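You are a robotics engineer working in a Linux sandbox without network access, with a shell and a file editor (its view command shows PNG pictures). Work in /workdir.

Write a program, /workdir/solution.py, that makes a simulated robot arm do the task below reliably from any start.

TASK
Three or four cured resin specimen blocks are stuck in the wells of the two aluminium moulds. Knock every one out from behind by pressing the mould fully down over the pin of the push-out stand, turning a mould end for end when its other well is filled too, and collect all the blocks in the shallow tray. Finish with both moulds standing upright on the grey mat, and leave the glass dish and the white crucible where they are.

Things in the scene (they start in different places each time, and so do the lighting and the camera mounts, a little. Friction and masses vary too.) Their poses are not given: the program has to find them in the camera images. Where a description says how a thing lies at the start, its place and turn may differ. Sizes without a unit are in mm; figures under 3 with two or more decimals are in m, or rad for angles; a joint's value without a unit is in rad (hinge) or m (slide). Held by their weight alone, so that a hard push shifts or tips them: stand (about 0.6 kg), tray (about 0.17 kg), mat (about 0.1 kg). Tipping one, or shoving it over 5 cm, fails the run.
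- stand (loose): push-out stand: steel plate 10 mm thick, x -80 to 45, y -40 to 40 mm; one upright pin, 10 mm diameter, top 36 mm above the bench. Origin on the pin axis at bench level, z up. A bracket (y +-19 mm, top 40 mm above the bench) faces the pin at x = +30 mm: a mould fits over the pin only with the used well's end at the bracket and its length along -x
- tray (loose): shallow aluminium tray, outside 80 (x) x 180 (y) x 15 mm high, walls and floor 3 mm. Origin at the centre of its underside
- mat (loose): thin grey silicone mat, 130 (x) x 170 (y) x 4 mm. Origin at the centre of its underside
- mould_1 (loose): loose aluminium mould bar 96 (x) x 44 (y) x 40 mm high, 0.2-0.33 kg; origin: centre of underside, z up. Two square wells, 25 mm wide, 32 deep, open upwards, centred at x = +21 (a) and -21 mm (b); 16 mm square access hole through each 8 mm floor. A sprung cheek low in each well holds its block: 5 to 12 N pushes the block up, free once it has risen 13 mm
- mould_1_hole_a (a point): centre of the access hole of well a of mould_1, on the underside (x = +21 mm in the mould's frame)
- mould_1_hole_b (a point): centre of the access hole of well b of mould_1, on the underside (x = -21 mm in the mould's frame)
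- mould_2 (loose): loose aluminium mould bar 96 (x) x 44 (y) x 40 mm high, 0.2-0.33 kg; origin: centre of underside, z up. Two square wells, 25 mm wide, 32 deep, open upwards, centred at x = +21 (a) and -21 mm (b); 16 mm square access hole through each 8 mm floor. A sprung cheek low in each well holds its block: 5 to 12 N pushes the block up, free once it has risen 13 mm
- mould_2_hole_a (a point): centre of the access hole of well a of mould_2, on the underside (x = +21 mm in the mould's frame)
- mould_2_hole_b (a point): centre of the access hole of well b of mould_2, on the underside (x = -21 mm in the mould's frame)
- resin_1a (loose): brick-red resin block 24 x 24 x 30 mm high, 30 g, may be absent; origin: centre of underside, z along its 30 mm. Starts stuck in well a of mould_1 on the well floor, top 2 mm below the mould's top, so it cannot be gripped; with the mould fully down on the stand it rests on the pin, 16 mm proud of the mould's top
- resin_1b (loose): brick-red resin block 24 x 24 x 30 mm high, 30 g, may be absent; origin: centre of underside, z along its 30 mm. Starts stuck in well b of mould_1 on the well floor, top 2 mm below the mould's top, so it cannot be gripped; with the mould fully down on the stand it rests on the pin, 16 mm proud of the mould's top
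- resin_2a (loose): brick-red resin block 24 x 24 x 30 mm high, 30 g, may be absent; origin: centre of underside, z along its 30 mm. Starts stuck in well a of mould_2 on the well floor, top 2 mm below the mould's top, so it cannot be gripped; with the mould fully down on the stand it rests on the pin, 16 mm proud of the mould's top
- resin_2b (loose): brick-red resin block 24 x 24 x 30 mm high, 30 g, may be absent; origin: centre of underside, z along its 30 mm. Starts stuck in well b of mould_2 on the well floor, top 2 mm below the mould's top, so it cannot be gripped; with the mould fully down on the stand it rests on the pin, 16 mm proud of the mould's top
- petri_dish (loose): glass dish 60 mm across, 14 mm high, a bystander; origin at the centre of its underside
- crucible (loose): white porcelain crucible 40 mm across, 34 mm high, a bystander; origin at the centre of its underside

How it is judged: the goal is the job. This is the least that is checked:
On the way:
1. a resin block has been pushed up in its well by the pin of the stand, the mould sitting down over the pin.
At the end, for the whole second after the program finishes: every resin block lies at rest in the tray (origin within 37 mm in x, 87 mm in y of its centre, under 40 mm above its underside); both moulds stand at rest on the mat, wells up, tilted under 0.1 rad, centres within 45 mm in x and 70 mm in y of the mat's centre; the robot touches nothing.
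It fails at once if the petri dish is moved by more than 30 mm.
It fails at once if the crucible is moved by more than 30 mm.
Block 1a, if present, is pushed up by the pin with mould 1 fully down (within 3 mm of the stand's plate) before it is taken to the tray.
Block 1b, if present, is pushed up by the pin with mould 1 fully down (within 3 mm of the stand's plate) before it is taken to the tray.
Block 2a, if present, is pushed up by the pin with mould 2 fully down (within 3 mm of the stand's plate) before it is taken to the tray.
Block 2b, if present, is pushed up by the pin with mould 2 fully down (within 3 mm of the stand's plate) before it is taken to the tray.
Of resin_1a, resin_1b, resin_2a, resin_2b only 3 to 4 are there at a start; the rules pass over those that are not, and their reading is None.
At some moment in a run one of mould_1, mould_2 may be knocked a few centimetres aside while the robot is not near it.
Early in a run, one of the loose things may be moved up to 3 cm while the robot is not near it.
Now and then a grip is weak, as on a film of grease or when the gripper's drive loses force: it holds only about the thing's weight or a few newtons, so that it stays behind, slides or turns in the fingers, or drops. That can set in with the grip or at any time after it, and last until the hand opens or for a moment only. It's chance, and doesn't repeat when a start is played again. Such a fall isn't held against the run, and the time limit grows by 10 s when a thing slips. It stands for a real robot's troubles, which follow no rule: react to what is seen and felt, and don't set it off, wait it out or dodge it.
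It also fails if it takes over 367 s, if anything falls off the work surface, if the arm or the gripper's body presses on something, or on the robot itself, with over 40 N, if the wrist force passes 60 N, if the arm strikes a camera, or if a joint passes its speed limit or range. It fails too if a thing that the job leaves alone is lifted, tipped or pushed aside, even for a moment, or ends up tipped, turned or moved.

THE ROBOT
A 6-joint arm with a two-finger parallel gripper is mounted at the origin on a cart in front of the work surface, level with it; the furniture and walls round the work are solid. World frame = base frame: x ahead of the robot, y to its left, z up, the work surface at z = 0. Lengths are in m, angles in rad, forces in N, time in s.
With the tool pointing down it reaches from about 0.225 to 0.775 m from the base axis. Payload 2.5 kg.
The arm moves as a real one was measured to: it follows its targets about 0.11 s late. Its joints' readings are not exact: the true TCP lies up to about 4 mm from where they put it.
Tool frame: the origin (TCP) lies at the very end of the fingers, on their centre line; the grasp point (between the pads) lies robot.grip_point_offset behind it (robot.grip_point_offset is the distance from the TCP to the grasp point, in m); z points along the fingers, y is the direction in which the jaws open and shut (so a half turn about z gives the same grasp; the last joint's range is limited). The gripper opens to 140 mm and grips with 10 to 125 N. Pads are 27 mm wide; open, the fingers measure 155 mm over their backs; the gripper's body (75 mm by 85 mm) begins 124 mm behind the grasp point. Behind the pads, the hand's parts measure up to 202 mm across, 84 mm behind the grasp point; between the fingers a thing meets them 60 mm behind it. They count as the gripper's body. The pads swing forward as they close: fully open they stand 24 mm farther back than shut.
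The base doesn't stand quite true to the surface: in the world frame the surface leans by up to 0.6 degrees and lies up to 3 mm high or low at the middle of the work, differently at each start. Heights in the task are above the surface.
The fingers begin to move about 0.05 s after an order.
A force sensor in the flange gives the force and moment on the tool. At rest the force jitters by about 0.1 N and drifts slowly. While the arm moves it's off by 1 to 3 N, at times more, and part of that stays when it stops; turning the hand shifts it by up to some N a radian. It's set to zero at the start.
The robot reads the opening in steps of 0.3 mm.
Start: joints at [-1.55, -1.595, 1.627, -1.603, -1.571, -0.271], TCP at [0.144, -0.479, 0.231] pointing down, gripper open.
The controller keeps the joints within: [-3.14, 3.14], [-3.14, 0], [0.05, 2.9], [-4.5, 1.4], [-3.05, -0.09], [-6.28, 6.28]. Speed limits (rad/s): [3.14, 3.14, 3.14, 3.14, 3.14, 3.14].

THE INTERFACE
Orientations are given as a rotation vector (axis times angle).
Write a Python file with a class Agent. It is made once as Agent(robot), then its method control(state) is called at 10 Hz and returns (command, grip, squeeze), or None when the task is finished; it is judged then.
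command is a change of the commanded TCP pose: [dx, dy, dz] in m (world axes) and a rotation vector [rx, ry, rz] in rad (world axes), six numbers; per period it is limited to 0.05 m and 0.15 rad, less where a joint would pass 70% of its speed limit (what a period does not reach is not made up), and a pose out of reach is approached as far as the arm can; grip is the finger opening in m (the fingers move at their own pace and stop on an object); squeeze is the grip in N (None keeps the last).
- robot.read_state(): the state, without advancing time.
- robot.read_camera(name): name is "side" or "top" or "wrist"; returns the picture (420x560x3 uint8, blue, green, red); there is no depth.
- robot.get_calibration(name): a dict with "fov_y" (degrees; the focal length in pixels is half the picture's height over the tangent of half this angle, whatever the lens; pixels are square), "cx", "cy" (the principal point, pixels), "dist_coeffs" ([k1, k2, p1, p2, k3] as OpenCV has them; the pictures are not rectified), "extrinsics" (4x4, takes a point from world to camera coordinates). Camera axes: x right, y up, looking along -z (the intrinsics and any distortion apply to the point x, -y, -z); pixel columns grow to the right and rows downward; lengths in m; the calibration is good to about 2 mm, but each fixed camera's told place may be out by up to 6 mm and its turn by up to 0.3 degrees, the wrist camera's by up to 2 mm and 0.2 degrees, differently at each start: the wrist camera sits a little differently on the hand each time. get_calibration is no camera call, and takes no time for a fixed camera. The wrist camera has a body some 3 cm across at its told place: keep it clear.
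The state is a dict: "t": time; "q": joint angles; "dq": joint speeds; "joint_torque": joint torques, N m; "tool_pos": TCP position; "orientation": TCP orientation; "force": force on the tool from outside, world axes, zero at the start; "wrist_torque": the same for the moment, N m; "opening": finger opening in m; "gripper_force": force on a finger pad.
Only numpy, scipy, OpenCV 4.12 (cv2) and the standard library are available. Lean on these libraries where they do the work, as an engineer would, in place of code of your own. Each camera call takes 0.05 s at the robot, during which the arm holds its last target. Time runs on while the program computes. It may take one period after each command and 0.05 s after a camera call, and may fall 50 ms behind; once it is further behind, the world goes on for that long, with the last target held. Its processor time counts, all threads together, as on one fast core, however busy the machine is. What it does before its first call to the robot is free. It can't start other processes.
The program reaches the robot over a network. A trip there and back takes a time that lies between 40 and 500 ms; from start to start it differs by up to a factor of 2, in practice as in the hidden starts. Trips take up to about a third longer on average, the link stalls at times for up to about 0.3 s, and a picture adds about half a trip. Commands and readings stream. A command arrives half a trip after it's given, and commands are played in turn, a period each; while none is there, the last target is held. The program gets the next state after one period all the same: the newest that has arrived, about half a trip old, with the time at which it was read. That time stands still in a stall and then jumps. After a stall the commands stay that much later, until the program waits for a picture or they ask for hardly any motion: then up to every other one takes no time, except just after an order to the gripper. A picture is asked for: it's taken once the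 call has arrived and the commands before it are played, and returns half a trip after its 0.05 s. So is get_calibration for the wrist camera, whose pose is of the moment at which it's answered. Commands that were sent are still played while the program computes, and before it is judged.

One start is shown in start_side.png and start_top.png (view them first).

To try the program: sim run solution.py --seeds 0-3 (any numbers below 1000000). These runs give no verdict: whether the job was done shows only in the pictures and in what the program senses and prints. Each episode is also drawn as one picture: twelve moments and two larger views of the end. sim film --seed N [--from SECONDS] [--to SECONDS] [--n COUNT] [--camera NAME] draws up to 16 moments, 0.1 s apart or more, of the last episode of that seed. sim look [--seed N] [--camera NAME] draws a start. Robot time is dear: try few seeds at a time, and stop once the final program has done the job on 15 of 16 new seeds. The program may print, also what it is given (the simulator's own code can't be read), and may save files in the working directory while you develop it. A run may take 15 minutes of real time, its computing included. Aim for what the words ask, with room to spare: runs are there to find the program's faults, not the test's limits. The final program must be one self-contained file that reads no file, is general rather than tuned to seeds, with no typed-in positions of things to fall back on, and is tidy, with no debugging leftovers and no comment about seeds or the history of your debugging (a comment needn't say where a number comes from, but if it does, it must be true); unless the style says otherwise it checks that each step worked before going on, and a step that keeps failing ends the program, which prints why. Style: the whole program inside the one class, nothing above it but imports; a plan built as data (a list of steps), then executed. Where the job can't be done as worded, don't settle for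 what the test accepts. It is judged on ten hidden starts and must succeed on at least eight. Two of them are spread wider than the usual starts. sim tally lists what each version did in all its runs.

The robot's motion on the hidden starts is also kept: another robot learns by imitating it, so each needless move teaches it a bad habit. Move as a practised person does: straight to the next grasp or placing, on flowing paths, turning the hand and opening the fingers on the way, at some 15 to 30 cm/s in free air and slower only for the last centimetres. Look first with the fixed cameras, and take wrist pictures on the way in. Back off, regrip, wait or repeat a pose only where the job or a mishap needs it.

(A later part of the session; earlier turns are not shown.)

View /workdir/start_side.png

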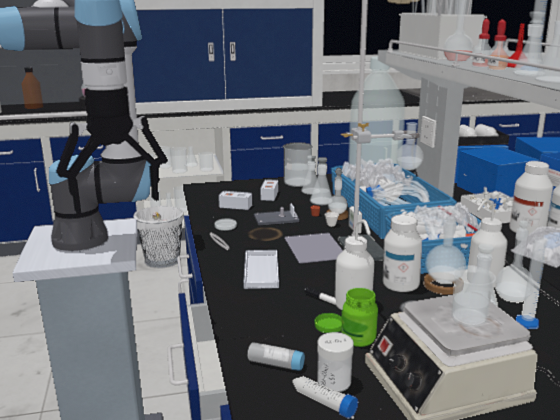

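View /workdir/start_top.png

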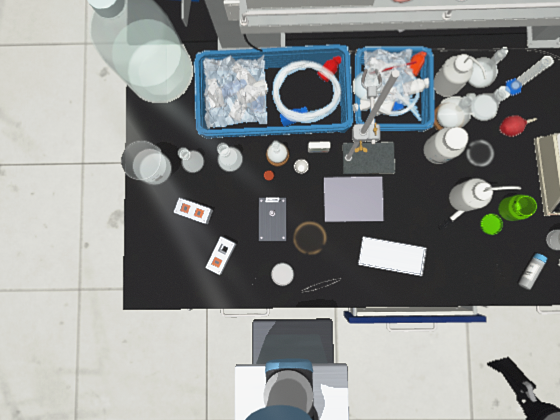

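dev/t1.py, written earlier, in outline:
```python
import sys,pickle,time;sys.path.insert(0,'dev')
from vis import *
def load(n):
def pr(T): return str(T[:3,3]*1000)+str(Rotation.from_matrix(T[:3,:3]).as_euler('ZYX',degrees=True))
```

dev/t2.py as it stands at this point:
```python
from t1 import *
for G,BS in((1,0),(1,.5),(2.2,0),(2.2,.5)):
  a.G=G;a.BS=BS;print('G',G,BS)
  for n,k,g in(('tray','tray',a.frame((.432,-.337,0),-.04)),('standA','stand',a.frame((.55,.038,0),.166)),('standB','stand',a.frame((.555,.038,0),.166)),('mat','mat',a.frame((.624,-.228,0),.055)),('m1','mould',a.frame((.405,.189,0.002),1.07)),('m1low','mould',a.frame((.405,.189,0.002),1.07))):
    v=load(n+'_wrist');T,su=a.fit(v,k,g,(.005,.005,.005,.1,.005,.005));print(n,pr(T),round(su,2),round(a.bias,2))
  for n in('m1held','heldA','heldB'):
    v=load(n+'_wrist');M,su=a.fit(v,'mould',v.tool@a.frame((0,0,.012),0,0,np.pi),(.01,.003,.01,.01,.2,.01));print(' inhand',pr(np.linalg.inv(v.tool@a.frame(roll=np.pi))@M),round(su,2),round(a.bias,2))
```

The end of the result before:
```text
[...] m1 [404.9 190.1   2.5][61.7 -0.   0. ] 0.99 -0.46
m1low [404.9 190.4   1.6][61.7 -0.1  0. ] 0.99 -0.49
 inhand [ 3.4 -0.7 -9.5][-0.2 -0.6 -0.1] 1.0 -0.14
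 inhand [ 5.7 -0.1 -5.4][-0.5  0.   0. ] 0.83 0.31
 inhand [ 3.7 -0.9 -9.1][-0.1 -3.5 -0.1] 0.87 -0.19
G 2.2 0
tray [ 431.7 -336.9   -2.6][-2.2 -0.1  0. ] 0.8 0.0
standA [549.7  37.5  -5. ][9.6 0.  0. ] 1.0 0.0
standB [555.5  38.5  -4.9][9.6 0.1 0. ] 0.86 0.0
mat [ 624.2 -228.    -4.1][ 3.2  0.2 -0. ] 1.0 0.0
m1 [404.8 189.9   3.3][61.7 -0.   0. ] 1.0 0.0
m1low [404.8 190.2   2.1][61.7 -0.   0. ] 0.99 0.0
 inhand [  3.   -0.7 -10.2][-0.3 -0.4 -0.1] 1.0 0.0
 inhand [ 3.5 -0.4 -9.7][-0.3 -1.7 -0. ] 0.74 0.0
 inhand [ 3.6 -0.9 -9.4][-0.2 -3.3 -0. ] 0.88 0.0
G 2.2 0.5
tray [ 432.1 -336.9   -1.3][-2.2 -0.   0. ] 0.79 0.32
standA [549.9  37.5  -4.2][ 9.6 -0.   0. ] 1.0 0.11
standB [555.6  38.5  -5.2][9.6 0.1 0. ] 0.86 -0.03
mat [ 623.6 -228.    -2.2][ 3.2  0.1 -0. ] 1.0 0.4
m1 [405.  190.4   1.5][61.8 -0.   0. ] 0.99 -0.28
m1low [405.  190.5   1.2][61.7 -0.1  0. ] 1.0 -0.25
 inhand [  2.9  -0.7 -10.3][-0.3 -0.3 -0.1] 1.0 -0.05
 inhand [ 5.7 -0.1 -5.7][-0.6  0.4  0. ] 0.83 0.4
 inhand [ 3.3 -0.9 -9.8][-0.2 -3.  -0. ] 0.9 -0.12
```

```bash
cd /workdir; cat dev/base.py > dev/p2.py; cat >> dev/p2.py <<'E'
    def lin(s,dz,n):
        for i in range(n):
            s.p=s.p+[0,0,dz]; yield [0,0,dz,0,0,0],s.g,s.sq
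    def main(s):
        s.g=0.064; s.sq=25
        yield from s.go([0.405,0.19,0.09],-np.pi+1.077)
        yield from s.go([0.405,0.19,0.018]); s.g=0
        yield from s.wait(5); yield from s.go([0.405,0.19,0.075]); yield from s.snap('e_held')
        x,y=0.5552-0.021*np.cos(.166),0.038-0.021*np.sin(.166)
        yield from s.go([x,y,0.075],0.166-np.pi); yield from s.snap('e_B')
        yield from s.go([x,y,0.05]); s.log=True
        yield from s.lin(-0.002,10); yield from s.lin(-0.001,4); yield from s.wait(2); s.log=False
        yield from s.snap('e_seat'); s.log=True
        yield from s.lin(-0.0005,2)
        for i in range(22):
            if s.st['force'][2]>40: break
            yield from s.lin(-0.0005,1)
        yield from s.wait(3); s.g=0.055;yield from s.wait(4); s.log=False
        yield from s.snap('e_rel')
        yield from s.go([0.5552,0.038,0.052]); yield from s.snap('e_blk'); s.g=0; s.sq=20; s.log=True
        yield from s.wait(5); yield from s.go([0.5552,0.038,0.085]); yield from s.wait(3); s.log=False;yield from s.snap('e_blkheld')
        yield from s.go([0.432,-0.337,0.085],-np.pi-0.04); yield from s.snap('e_tray')
        yield from s.go([0.432,-0.337,0.021]); s.g=0.04; yield from s.wait(3); yield from s.go([0.432,-0.337,0.085]);yield from s.snap('e_tray2',('wrist','top'))
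        s.g=0.064;yield from s.go([x,y,0.09],0.166-np.pi); yield from s.snap('e_onstand',('wrist','top'))
        yield from s.go([x,y,0.024]); s.g=0; s.sq=25;yield from s.wait(5); yield from s.go([x,y,0.075])
        yield from s.go([0.62,-0.27,0.075],0.055-np.pi); yield from s.snap('e_mat')
        yield from s.go([0.62,-0.27,0.019]); s.g=0.06;yield from s.wait(3); yield from s.go([0.62,-0.27,0.09]); yield from s.snap('e_mat2',('wrist','top'))
E
sim run dev/p2.py --seeds 0
python3 -c "
import cv2,numpy as np
ims=[cv2.imread(f'dev/e_{n}_wrist.png')[60:400,100:480] for n in 'held B seat rel blk blkheld tray tray2 onstand mat mat2 mat2'.split()]
cv2.imwrite('m.png',cv2.resize(np.vstack([np.hstack(ims[i:i+4]) for i in (0,4,8)]),None,fx=1.3,fy=1.3))
"
```

View /workdir/m.png

```text
seed 0: ran (30.64 s)
  peaks (forces smoothed over 0.04 s; joint_speed as a share of its limit): {'wrist_N': 57.21, 'joint_speed': 0.34}
  printed:
    e_held 6.2 [0.405 0.19  0.075] [0.4048 0.19   0.0748] [0.4048 0.19   0.0748] [ 0.1344 -1.6347  2.0789 -2.0145 -1.5708  2.199 ] HE [ 0.0847 -0.0097 -0.2231] [2.0865 2.0858 0.2687] [ 3.284  -1.3714 -3.625 ]
    e_B 8.05 [0.5345 0.0345 0.075 ] [0.5343 0.0346 0.0747] [0.5343 0.0346 0.0748] [-0.1884 -1.4224  1.8558 -2.0035 -1.5708  2.7871] HE [ 0.0847 -0.0096 -0.2231] [2.0865 2.0858 0.2687] [ 4.1026 -6.1095 -3.122 ]
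    8.6 0.048 [0.5344 0.0346 0.0604] 0.0431 [ 4.2 -7.6 -4. ] [-0.24 -0.11  0.05] 24.9
    8.7 0.046 [0.5342 0.0346 0.0525] 0.0431 [ 3.7 -7.  -3.3] [-0.22 -0.11  0.04] 24.9
    8.8 0.044 [0.5342 0.0346 0.0487] 0.0431 [ 4.3 -6.6 -3.2] [-0.23 -0.12  0.03] 24.9
    8.89 0.042 [0.5342 0.0346 0.0466] 0.0431 [ 3.6 -6.6 -2.7] [-0.22 -0.11  0.04] 24.9
    9.01 0.04 [0.5344 0.0345 0.0445] 0.0431 [ 2.  -7.   3.2] [-0.24  0.29  0.04] 25.4
    9.1 0.038 [0.5345 0.0345 0.0428] 0.0431 [ 1.6 -7.1  2.5] [-0.28  0.31  0.03] 25.4
    9.19 0.036 [0.5345 0.0345 0.041 ] 0.0431 [ 2.3 -7.7  2.9] [-0.3   0.26  0.04] 25.4
    9.3 0.034 [0.5345 0.0345 0.0388] 0.0431 [ 2.6 -7.2  2.8] [-0.28  0.18  0.03] 25.4
    9.4 0.032 [0.5346 0.0345 0.0368] 0.0431 [ 2.9 -6.9  2.4] [-0.27  0.1   0.04] 25.4
    9.45 0.03 [0.5346 0.0345 0.0358] 0.0431 [ 2.9 -6.8  2.2] [-0.26  0.06  0.04] 25.4
    9.6 0.029 [0.5346 0.0345 0.0329] 0.0431 [ 5.5 -7.2 -1.1] [-0.25 -0.5   0.05] 25.0
    9.69 0.028 [0.5343 0.0346 0.0315] 0.0431 [ 4.  -7.2 -2.4] [-0.26 -0.13  0.04] 25.1
    9.8 0.027 [0.5343 0.0346 0.0298] 0.0431 [ 3.9 -7.  -2.5] [-0.26 -0.14  0.04] 25.1
    9.9 0.026 [0.5343 0.0346 0.0286] 0.0431 [ 3.6 -6.9 -2.2] [-0.25 -0.13  0.03] 25.1
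    10.0 0.026 [0.5343 0.0346 0.0277] 0.0431 [ 3.9 -7.   1.7] [-0.18  0.04  0.04] 25.5
    10.09 0.026 [0.5348 0.0345 0.0274] 0.0431 [ 0.7 -6.5 15.2] [-0.08  1.22  0.04] 26.6
    e_seat 10.5833 [0.5345 0.0345 0.026 ] [0.5353 0.0344 0.0273] [0.5353 0.0344 0.0273] [-0.1883 -1.3662  1.9263 -2.1338 -1.5708  2.7872] HE [ 0.0847 -0.0097 -0.2231] [2.0865 2.0858 0.2687] [ 0.0916 -6.631  20.3092]
    10.8 0.0255 [0.5353 0.0344 0.0273] 0.0431 [-0.  -6.5 20.3] [0.01 1.55 0.05] 27.1
    10.9 0.025 [0.5353 0.0344 0.0273] 0.0431 [-0.6 -6.3 22.3] [0.05 1.81 0.05] 27.2
    11.0 0.0245 [0.5356 0.0343 0.0272] 0.0431 [-0.7 -6.4 26.4] [0.1  1.9  0.04] 27.6
    11.1 0.024 [0.5359 0.0343 0.0271] 0.0431 [-1.9 -7.  31.6] [0.18 2.11 0.06] 28.1
    11.2 0.0235 [0.5361 0.0343 0.027 ] 0.0431 [-5.5 -6.5 38.1] [0.21 3.19 0.01] 28.7
    11.3 0.023 [0.5362 0.0342 0.0269] 0.0431 [-8.2 -6.2 46.2] [0.45 3.92 0.04] 29.4
    11.4 0.023 [0.5365 0.0342 0.0268] 0.0431 [-9.5 -5.7 52.9] [0.55 4.21 0.04] 30.1
    11.49 0.023 [0.5368 0.0342 0.0267] 0.0431 [-9.9 -5.6 55. ] [0.57 4.28 0.04] 30.3
    11.6 0.023 [0.5369 0.0342 0.0266] 0.0431 [-10.2  -5.5  55.2] [0.57 4.33 0.03] 30.3
    11.7 0.023 [0.5369 0.0342 0.0266] 0.0431 [-10.1  -5.5  55. ] [0.58 4.35 0.03] 30.3
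    11.78 0.023 [0.5369 0.0342 0.0266] 0.0431 [-9.6 -5.4 55.3] [0.58 4.34 0.04] 30.3
    11.91 0.023 [0.5346 0.0345 0.0233] 0.0549 [ 4.3 -6.9 -0.2] [-0.24 -0.14  0.06] 0.0
    12.0 0.023 [0.5345 0.0345 0.0231] 0.0549 [ 4.5 -6.7 -0.3] [-0.23 -0.14  0.05] 0.0
    e_rel 12.4333 [0.5345 0.0345 0.023 ] [0.5345 0.0345 0.023 ] [0.5345 0.0345 0.023 ] [-0.1884 -1.3605  1.9313 -2.1415 -1.5708  2.7872] HE [ 0.0847 -0.0096 -0.2231] [2.0865 2.0857 0.2687] [ 4.2808 -6.551  -0.3367]
    e_blk 13.3083 [0.5552 0.038  0.052 ] [0.5552 0.038  0.052 ] [0.5552 0.038  0.052 ] [-0.1749 -1.3505  1.833  -2.0535 -1.5708  2.8007] HE [ 0.0847 -0.0097 -0.2231] [2.0865 2.0858 0.2687] [ 3.6374 -6.7606 -0.4426]
    13.56 0.052 [0.5552 0.038  0.052 ] 0.0549 [ 3.3 -7.  -0.2] [-0.24 -0.11  0.04] 0.0
    13.65 0.052 [0.5552 0.038  0.052 ] 0.0508 [ 3.4 -6.5 -0.5] [-0.24 -0.11  0.04] 0.0
    13.76 0.052 [0.5552 0.038  0.052 ] 0.0244 [ 3.  -5.9  0.5] [-0.4  -0.13  0.04] 0.9
    13.86 0.052 [0.5553 0.038  0.0521] 0.0227 [ 3.1 -7.1  1.3] [-0.3  -0.11  0.04] 21.8
    13.96 0.052 [0.5553 0.038  0.0521] 0.0227 [ 3.1 -6.8  1.2] [-0.28 -0.17  0.03] 21.8
    14.05 0.0606 [0.5553 0.038  0.0521] 0.0237 [ 3.  -6.4 -0.3] [-0.23 -0.12  0.04] 6.2
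    14.16 0.0764 [0.555  0.038  0.0526] 0.0237 [ 3.4 -6.3 -1.5] [-0.23 -0.1   0.04] 2.7
    14.25 0.085 [0.5549 0.038  0.0582] 0.0237 [ 3.9 -6.6 -1.9] [-0.23 -0.12  0.05] 2.3
    14.36 0.085 [0.5552 0.038  0.072 ] 0.0125 [ 3.8 -6.9  0.1] [-0.23 -0.14  0.04] 0.0
    14.45 0.085 [0.5555 0.038  0.0814] 0.0 [ 3.6 -6.8  0.6] [-0.23 -0.12  0.04] 0.0
    14.54 0.085 [0.5555 0.038  0.0846] 0.0 [ 3.5 -7.  -0.1] [-0.24 -0.09  0.05] 0.0
    e_blkheld 15.0 [0.5552 0.038  0.085 ] [0.5552 0.038  0.085 ] [0.5552 0.038  0.085 ] [-0.1749 -1.3845  1.7821 -1.9684 -1.5708  2.8008] HE [ 0.0847 -0.0096 -0.2231] [2.0865 2.0858 0.2687] [ 3.5845 -6.9578 -0.8417]
    e_tray 17.9667 [ 0.432 -0.337  0.085] [ 0.432 -0.337  0.085] [ 0.432 -0.337  0.085] [-0.9096 -1.4042  1.8059 -1.9725 -1.5708  2.2721] HE [ 0.0847 -0.0097 -0.2231] [2.0865 2.0858 0.2687] [ 2.8205 -6.9333 -0.3589]
    e_tray2 19.6167 [ 0.432 -0.337  0.085] [ 0.432 -0.337  0.085] [ 0.432 -0.337  0.085] [-0.9096 -1.4043  1.806  -1.9727 -1.5708  2.272 ] HE [ 0.0847 -0.0097 -0.2231] [2.0865 2.0858 0.2687] [ 4.1288 -7.1899 -0.0791]
    e_onstand 22.8167 [0.5345 0.0345 0.09  ] [0.5345 0.0345 0.09  ] [0.5345 0.0345 0.09  ] [-0.1885 -1.4374  1.8311 -1.9645 -1.5708  2.7871] HE [ 0.0847 -0.0096 -0.2231] [2.0865 2.0857 0.2687] [ 4.298  -6.4434 -1.0022]
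    e_mat 26.8667 [ 0.62  -0.27   0.075] [ 0.6198 -0.2698  0.0746] [ 0.6198 -0.2699  0.0747] [-0.6102 -1.1047  1.4268 -1.8921 -1.5708  2.4765] HE [ 0.0847 -0.0097 -0.2231] [2.0865 2.0858 0.2687] [ 3.3948 -7.6164 -3.2917]
    e_mat2 28.9583 [ 0.62 -0.27  0.09] [ 0.62 -0.27  0.09] [ 0.62 -0.27  0.09] [-0.6102 -1.1156  1.4024 -1.8575 -1.5708  2.4764] HE [ 0.0847 -0.0097 -0.2231] [2.0865 2.0858 0.2687] [ 4.038  -6.3267 -0.5805]
seed 0 drawn, picture: /workdir/pics/film_3_0.png
1 run
```

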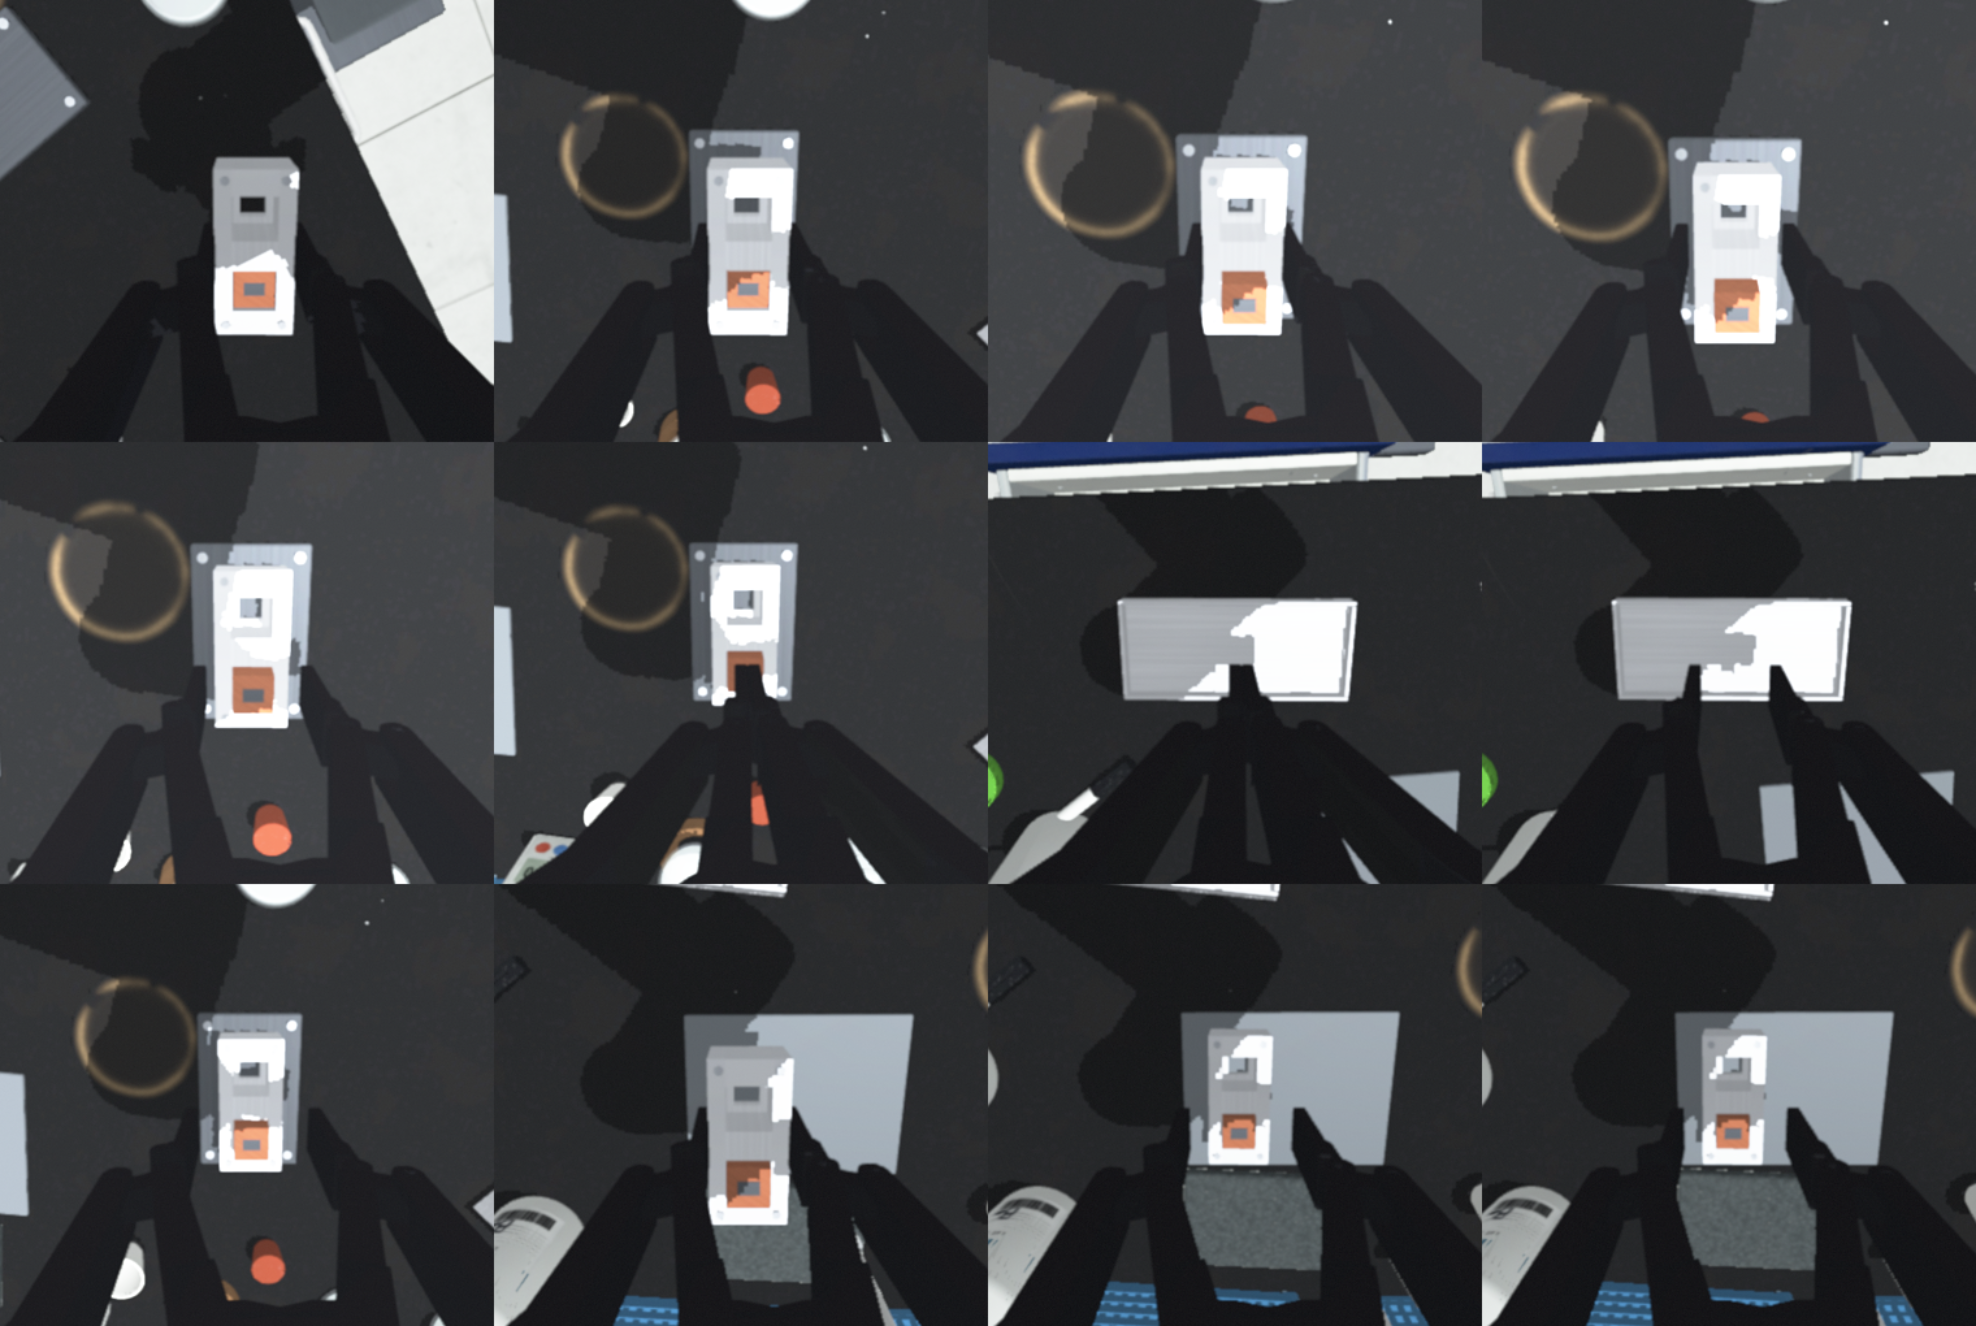

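```bash
cd /workdir; cat > dev/t2.py <<'E'
from t1 import *
for G,BS in((1,0),(1,.5),(0.5,0)):
  a.G=G;a.BS=BS;print('G',G,BS)
  S=a.frame((.555,.038,0),.166);Mt=a.frame((.624,-.228,0),.055)
  for n,k,g,m in(('e_seat','stand',S,None),('e_rel','stand',S,None),('e_blk','stand',S,None),('e_blkheld','stand',S,None),('e_onstand','stand',S,None),('e_mat2','mat',Mt,a.frame((.62,-.27,.004),.055))):
    v=load(n+'_wrist');m=S@a.frame((-.021,0,.01)) if m is None else m
    M,s1=a.fit(v,'mould',m,(.005,.005,.005,.1,.005,.005));b=a.bias;a.hide(v,a.apply(M,a.corners('mould')))
    T,su=a.fit(v,k,g,(.005,.005,.005,.1,.005,.005));print(n,pr(T),round(su,2),round(a.bias,2),pr(M),round(s1,2),round(b,2),pr(np.linalg.inv(T)@M))
  for n in('e_held','e_B','e_seat','e_mat'):
    v=load(n+'_wrist');M,su=a.fit(v,'mould',v.tool@a.frame((0,0,.016),0,0,np.pi),(.01,.003,.01,.01,.002,.01));print(' inhand',pr(np.linalg.inv(v.tool@a.frame(roll=np.pi))@M),round(su,2),round(a.bias,2))
E
python3 dev/t2.py
cat dev/base.py > dev/p3.py; cat >> dev/p3.py <<'E'
    def main(s):
        s.g=0.064; s.sq=25
        yield from s.go([0.405,0.19,0.09],-np.pi+1.077,v=.4)
        for sq in (10,16):
            yield from s.go([0.405,0.19,0.022]); s.g=0; s.sq=sq
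            yield from s.wait(6); s.log=True
            for i in range(14):
                z=max(s.p[2]-0.001,s.st['tool_pos'][2]-0.0032); dz=z-s.p[2]; s.p=s.p+[0,0,dz]; yield [0,0,dz,0,0,0],s.g,s.sq
            s.log=False; s.g=0.06; yield from s.wait(3)
E
sim run dev/p3.py --seeds 0
```

```text
G 1 0
e_seat [555.   38.1  -1.9][ 9.2 -0.   0. ] 0.86 0.0 [535.2  35.1  11.7][10.  0.  0.] 0.75 0.0 [-20.    0.1  13.7][0.8 0.  0. ]
e_rel [555.9  38.3  -1.8][ 9.4 -0.   0. ] 0.82 0.0 [536.6  34.5  12.2][9.6 0.  0. ] 0.7 0.0 [-19.7  -0.6  14. ][0.2 0.  0. ]
e_blk [554.9  38.   -1.8][ 9.3  0.  -0. ] 1.0 0.0 [536.5  34.3  13.4][ 9.5 -0.   0. ] 0.7 0.0 [-18.7  -0.6  15.2][ 0.1 -0.   0. ]
e_blkheld [554.8  37.9  -1.6][ 9.4 -0.  -0. ] 0.99 0.0 [537.5  35.1  15.9][9.6 0.  0. ] 0.84 0.0 [-17.5   0.1  17.5][0.1 0.  0. ]
e_onstand [555.6  38.6  -2.3][9.5 0.  0. ] 1.0 0.0 [536.8  35.3  12.6][ 9.3 -0.  -0. ] 0.8 0.0 [-19.1  -0.2  14.9][-0.2 -0.1 -0. ]
e_mat2 [ 623.  -227.9   -2.3][3.3 0.1 0.1] 1.0 0.0 [ 620.2 -268.8    5.7][ 2.9 -0.   0. ] 0.81 0.0 [ -5.1 -40.7   8. ][-0.4 -0.1 -0.1]
 inhand [  0.2  -0.6 -15.7][ 0.3 -0.  -0.2] 1.0 0.0
 inhand [  0.2  -0.8 -15.4][ 0.2 -0.  -0.1] 0.89 0.0
 inhand [ -0.   -1.  -15.7][ 0. -0. -0.] 0.69 0.0
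 inhand [ -2.3  -0.6 -13.4][ 0.2 -0.  -0.1] 0.87 0.0
G 1 0.5
e_seat [554.9  38.1  -1.7][ 9.2 -0.   0. ] 0.86 0.05 [536.1  35.3   9.5][9.7 0.  0. ] 0.9 -0.68 [-19.    0.2  11.2][0.5 0.  0. ]
e_rel [555.9  38.3  -1.8][ 9.4 -0.   0. ] 0.82 0.01 [537.4  34.9  10. ][9.6 0.  0. ] 0.86 -0.68 [-18.8  -0.3  11.8][0.2 0.  0. ]
e_blk [555.   38.   -2.3][ 9.4  0.  -0. ] 1.0 -0.08 [537.4  34.8  10.2][9.4 0.  0. ] 0.91 -0.68 [-17.8  -0.3  12.5][-0.  0.  0.]
e_blkheld [554.7  37.8  -1.2][ 9.4 -0.  -0. ] 0.99 0.06 [537.9  35.2  13.6][9.6 0.  0. ] 0.78 -0.27 [-17.1   0.2  14.8][0.2 0.  0. ]
e_onstand [555.8  38.7  -3.2][9.5 0.  0. ] 1.0 -0.13 [537.6  35.6   9.9][ 9.5 -0.  -0. ] 0.86 -0.45 [-18.5  -0.   13.1][ 0.  -0.1 -0. ]
e_mat2 [ 622.6 -228.1   -1. ][3.3 0.1 0.1] 1.0 0.31 [ 620.9 -268.7    3.8][ 2.9 -0.   0. ] 0.79 -0.26 [ -4.1 -40.4   4.8][-0.5 -0.1 -0.1]
 inhand [ -0.2  -0.7 -16.8][ 0.2  0.  -0.2] 1.0 -0.29
 inhand [ -0.6  -0.8 -17.4][ 0.  -0.  -0.1] 0.88 -0.57
 inhand [ -0.9  -0.8 -17.9][ 0.1 -0.  -0.1] 0.9 -0.72
 inhand [ -2.8  -0.6 -14.6][ 0.2 -0.  -0.1] 0.88 -0.34
G 0.5 0
e_seat [554.8  38.   -1.4][ 9.1 -0.   0. ] 0.94 0.0 [535.1  35.   11.9][10.1  0.   0. ] 0.74 0.0 [-19.9   0.1  13.3][1. 0. 0.]
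e_rel [555.7  38.2  -1.3][ 9.4 -0.   0. ] 0.83 0.0 [536.5  34.4  12.4][9.6 0.  0. ] 0.7 0.0 [-19.6  -0.6  13.7][0.2 0.  0. ]
e_blk [554.8  38.   -1.2][ 9.4  0.  -0. ] 1.0 0.0 [536.4  34.3  13.7][ 9.5 -0.   0. ] 0.68 0.0 [-18.7  -0.6  14.9][ 0.1 -0.   0. ]
e_blkheld [554.7  37.8  -0.8][ 9.4 -0.   0. ] 0.99 0.0 [537.4  35.   16.7][9.6 0.  0. ] 0.84 0.0 [-17.5  -0.   17.5][0.2 0.  0. ]
e_onstand [555.4  38.6  -1.4][9.5 0.  0. ] 1.0 0.0 [536.7  35.2  13.2][ 9.3 -0.  -0. ] 0.79 0.0 [-19.   -0.3  14.6][-0.2 -0.1 -0. ]
e_mat2 [ 622.8 -228.    -1.6][3.3 0.1 0.1] 1.0 0.0 [ 620.1 -268.9    6.4][ 2.9 -0.   0. ] 0.81 0.0 [ -5.  -40.6   8. ][-0.4 -0.1 -0.1]
 inhand [  0.4  -0.6 -15.1][ 0.4 -0.  -0.2] 0.96 0.0
 inhand [  0.3  -0.8 -15.1][ 0.2 -0.  -0.1] 0.86 0.0
 inhand [  0.1  -1.  -15.5][ 0. -0. -0.] 0.7 0.0
 inhand [ -2.2  -0.6 -13.2][ 0.3 -0.  -0.1] 0.87 0.0
seed 0: ran (9.59 s)
  peaks (forces smoothed over 0.04 s; joint_speed as a share of its limit): {'wrist_N': 45.3, 'joint_speed': 0.53}
  printed:
    3.93 0.021 [0.4055 0.19   0.0226] 0.0434 [-0.7 -2.9 12.9] [-0.35  1.27  0.02] 11.7
    4.03 0.02 [0.4055 0.19   0.0226] 0.0434 [-1.1 -2.9 14.1] [-0.36  1.35  0.03] 11.7
    4.13 0.0194 [0.4058 0.1901 0.0224] 0.0434 [-2.5 -4.1 24.7] [-0.5   1.87 -0.01] 12.7
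    4.24 0.0192 [0.406  0.1902 0.0217] 0.0434 [-2.3 -2.4 24.8] [-0.1   1.81  0.01] 13.0
    4.34 0.0185 [0.4061 0.1903 0.021 ] 0.0434 [-2.3 -1.9 24.4] [0.09 1.8  0.02] 13.2
    4.44 0.0178 [0.4061 0.1904 0.0206] 0.0434 [-2.2 -1.8 24.8] [0.15 1.85 0.01] 13.4
    4.54 0.0174 [0.4061 0.1904 0.0202] 0.0434 [-2.4 -1.3 25.5] [0.28 1.82 0.02] 13.6
    4.64 0.017 [0.4062 0.1905 0.0195] 0.0434 [-2.1 -1.3 26. ] [0.41 1.82 0.01] 13.8
    4.74 0.0163 [0.4062 0.1905 0.019 ] 0.0434 [-2.6 -1.  26.5] [0.46 1.85 0.01] 14.0
    4.84 0.0158 [0.4062 0.1905 0.0186] 0.0434 [-2.5 -0.5 26.9] [0.52 1.88 0.02] 14.1
    4.94 0.0154 [0.4062 0.1905 0.0181] 0.0434 [-2.3 -0.4 27.1] [0.61 1.9  0.01] 14.3
    5.04 0.0149 [0.4062 0.1906 0.0175] 0.0434 [-2.9 -0.9 27.3] [0.65 1.91 0.02] 14.5
    5.13 0.0143 [0.4062 0.1906 0.0171] 0.0437 [-3.1 -0.6 27.6] [0.68 1.95 0.01] 14.7
    5.23 0.0139 [0.4063 0.1906 0.0166] 0.0437 [-2.8 -0.7 28.6] [0.72 1.98 0.01] 14.9
    6.54 0.021 [0.405 0.19  0.022] 0.0434 [ 3.9 -1.6 -1.5] [-0.07 -0.31  0.01] 16.5
    6.64 0.02 [0.4051 0.19   0.022 ] 0.0434 [ 3.4 -2.   0.2] [-0.11 -0.1   0.01] 16.6
    6.73 0.019 [0.4053 0.19   0.0219] 0.0434 [ 0.1 -2.9 14.4] [-0.29  1.24  0.02] 17.9
    6.84 0.0187 [0.406  0.1901 0.0217] 0.0434 [-4.1 -3.6 31.7] [-0.52  2.61  0.01] 19.5
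    6.94 0.0185 [0.4066 0.1902 0.0214] 0.0434 [-5.9 -3.3 39.7] [-0.54  2.97  0.01] 20.3
    7.04 0.0182 [0.4067 0.1903 0.0209] 0.0434 [-6.4 -2.9 40.5] [-0.39  2.98  0.01] 20.6
    7.13 0.0177 [0.4068 0.1903 0.0207] 0.0434 [-6.4 -3.3 39.3] [-0.33  3.03  0.01] 20.5
    7.23 0.0175 [0.4068 0.1904 0.0205] 0.0434 [-5.4 -3.  41.9] [-0.28  3.    0.02] 20.9
    7.34 0.0173 [0.4068 0.1904 0.0201] 0.0434 [-5.9 -2.3 40.8] [-0.05  2.97  0.01] 21.0
    7.44 0.0169 [0.4069 0.1905 0.0198] 0.0434 [-5.3 -2.9 40.7] [-0.08  2.92  0.01] 21.0
    7.53 0.0166 [0.4069 0.1905 0.0196] 0.0434 [-5.5 -1.9 40.9] [0.07 2.93 0.02] 21.2
    7.65 0.0164 [0.4069 0.1906 0.0193] 0.0434 [-5.7 -1.7 41.9] [0.16 2.92 0.02] 21.4
    7.73 0.0161 [0.407  0.1906 0.0191] 0.0434 [-6.8 -1.8 45.8] [0.09 3.53 0.03] 21.8
    7.84 0.0159 [0.407  0.1906 0.0188] 0.0434 [-5.1 -1.3 43.2] [0.34 3.08 0.02] 21.7
seed 0 drawn, picture: /workdir/pics/film_4_0.png
1 run
```

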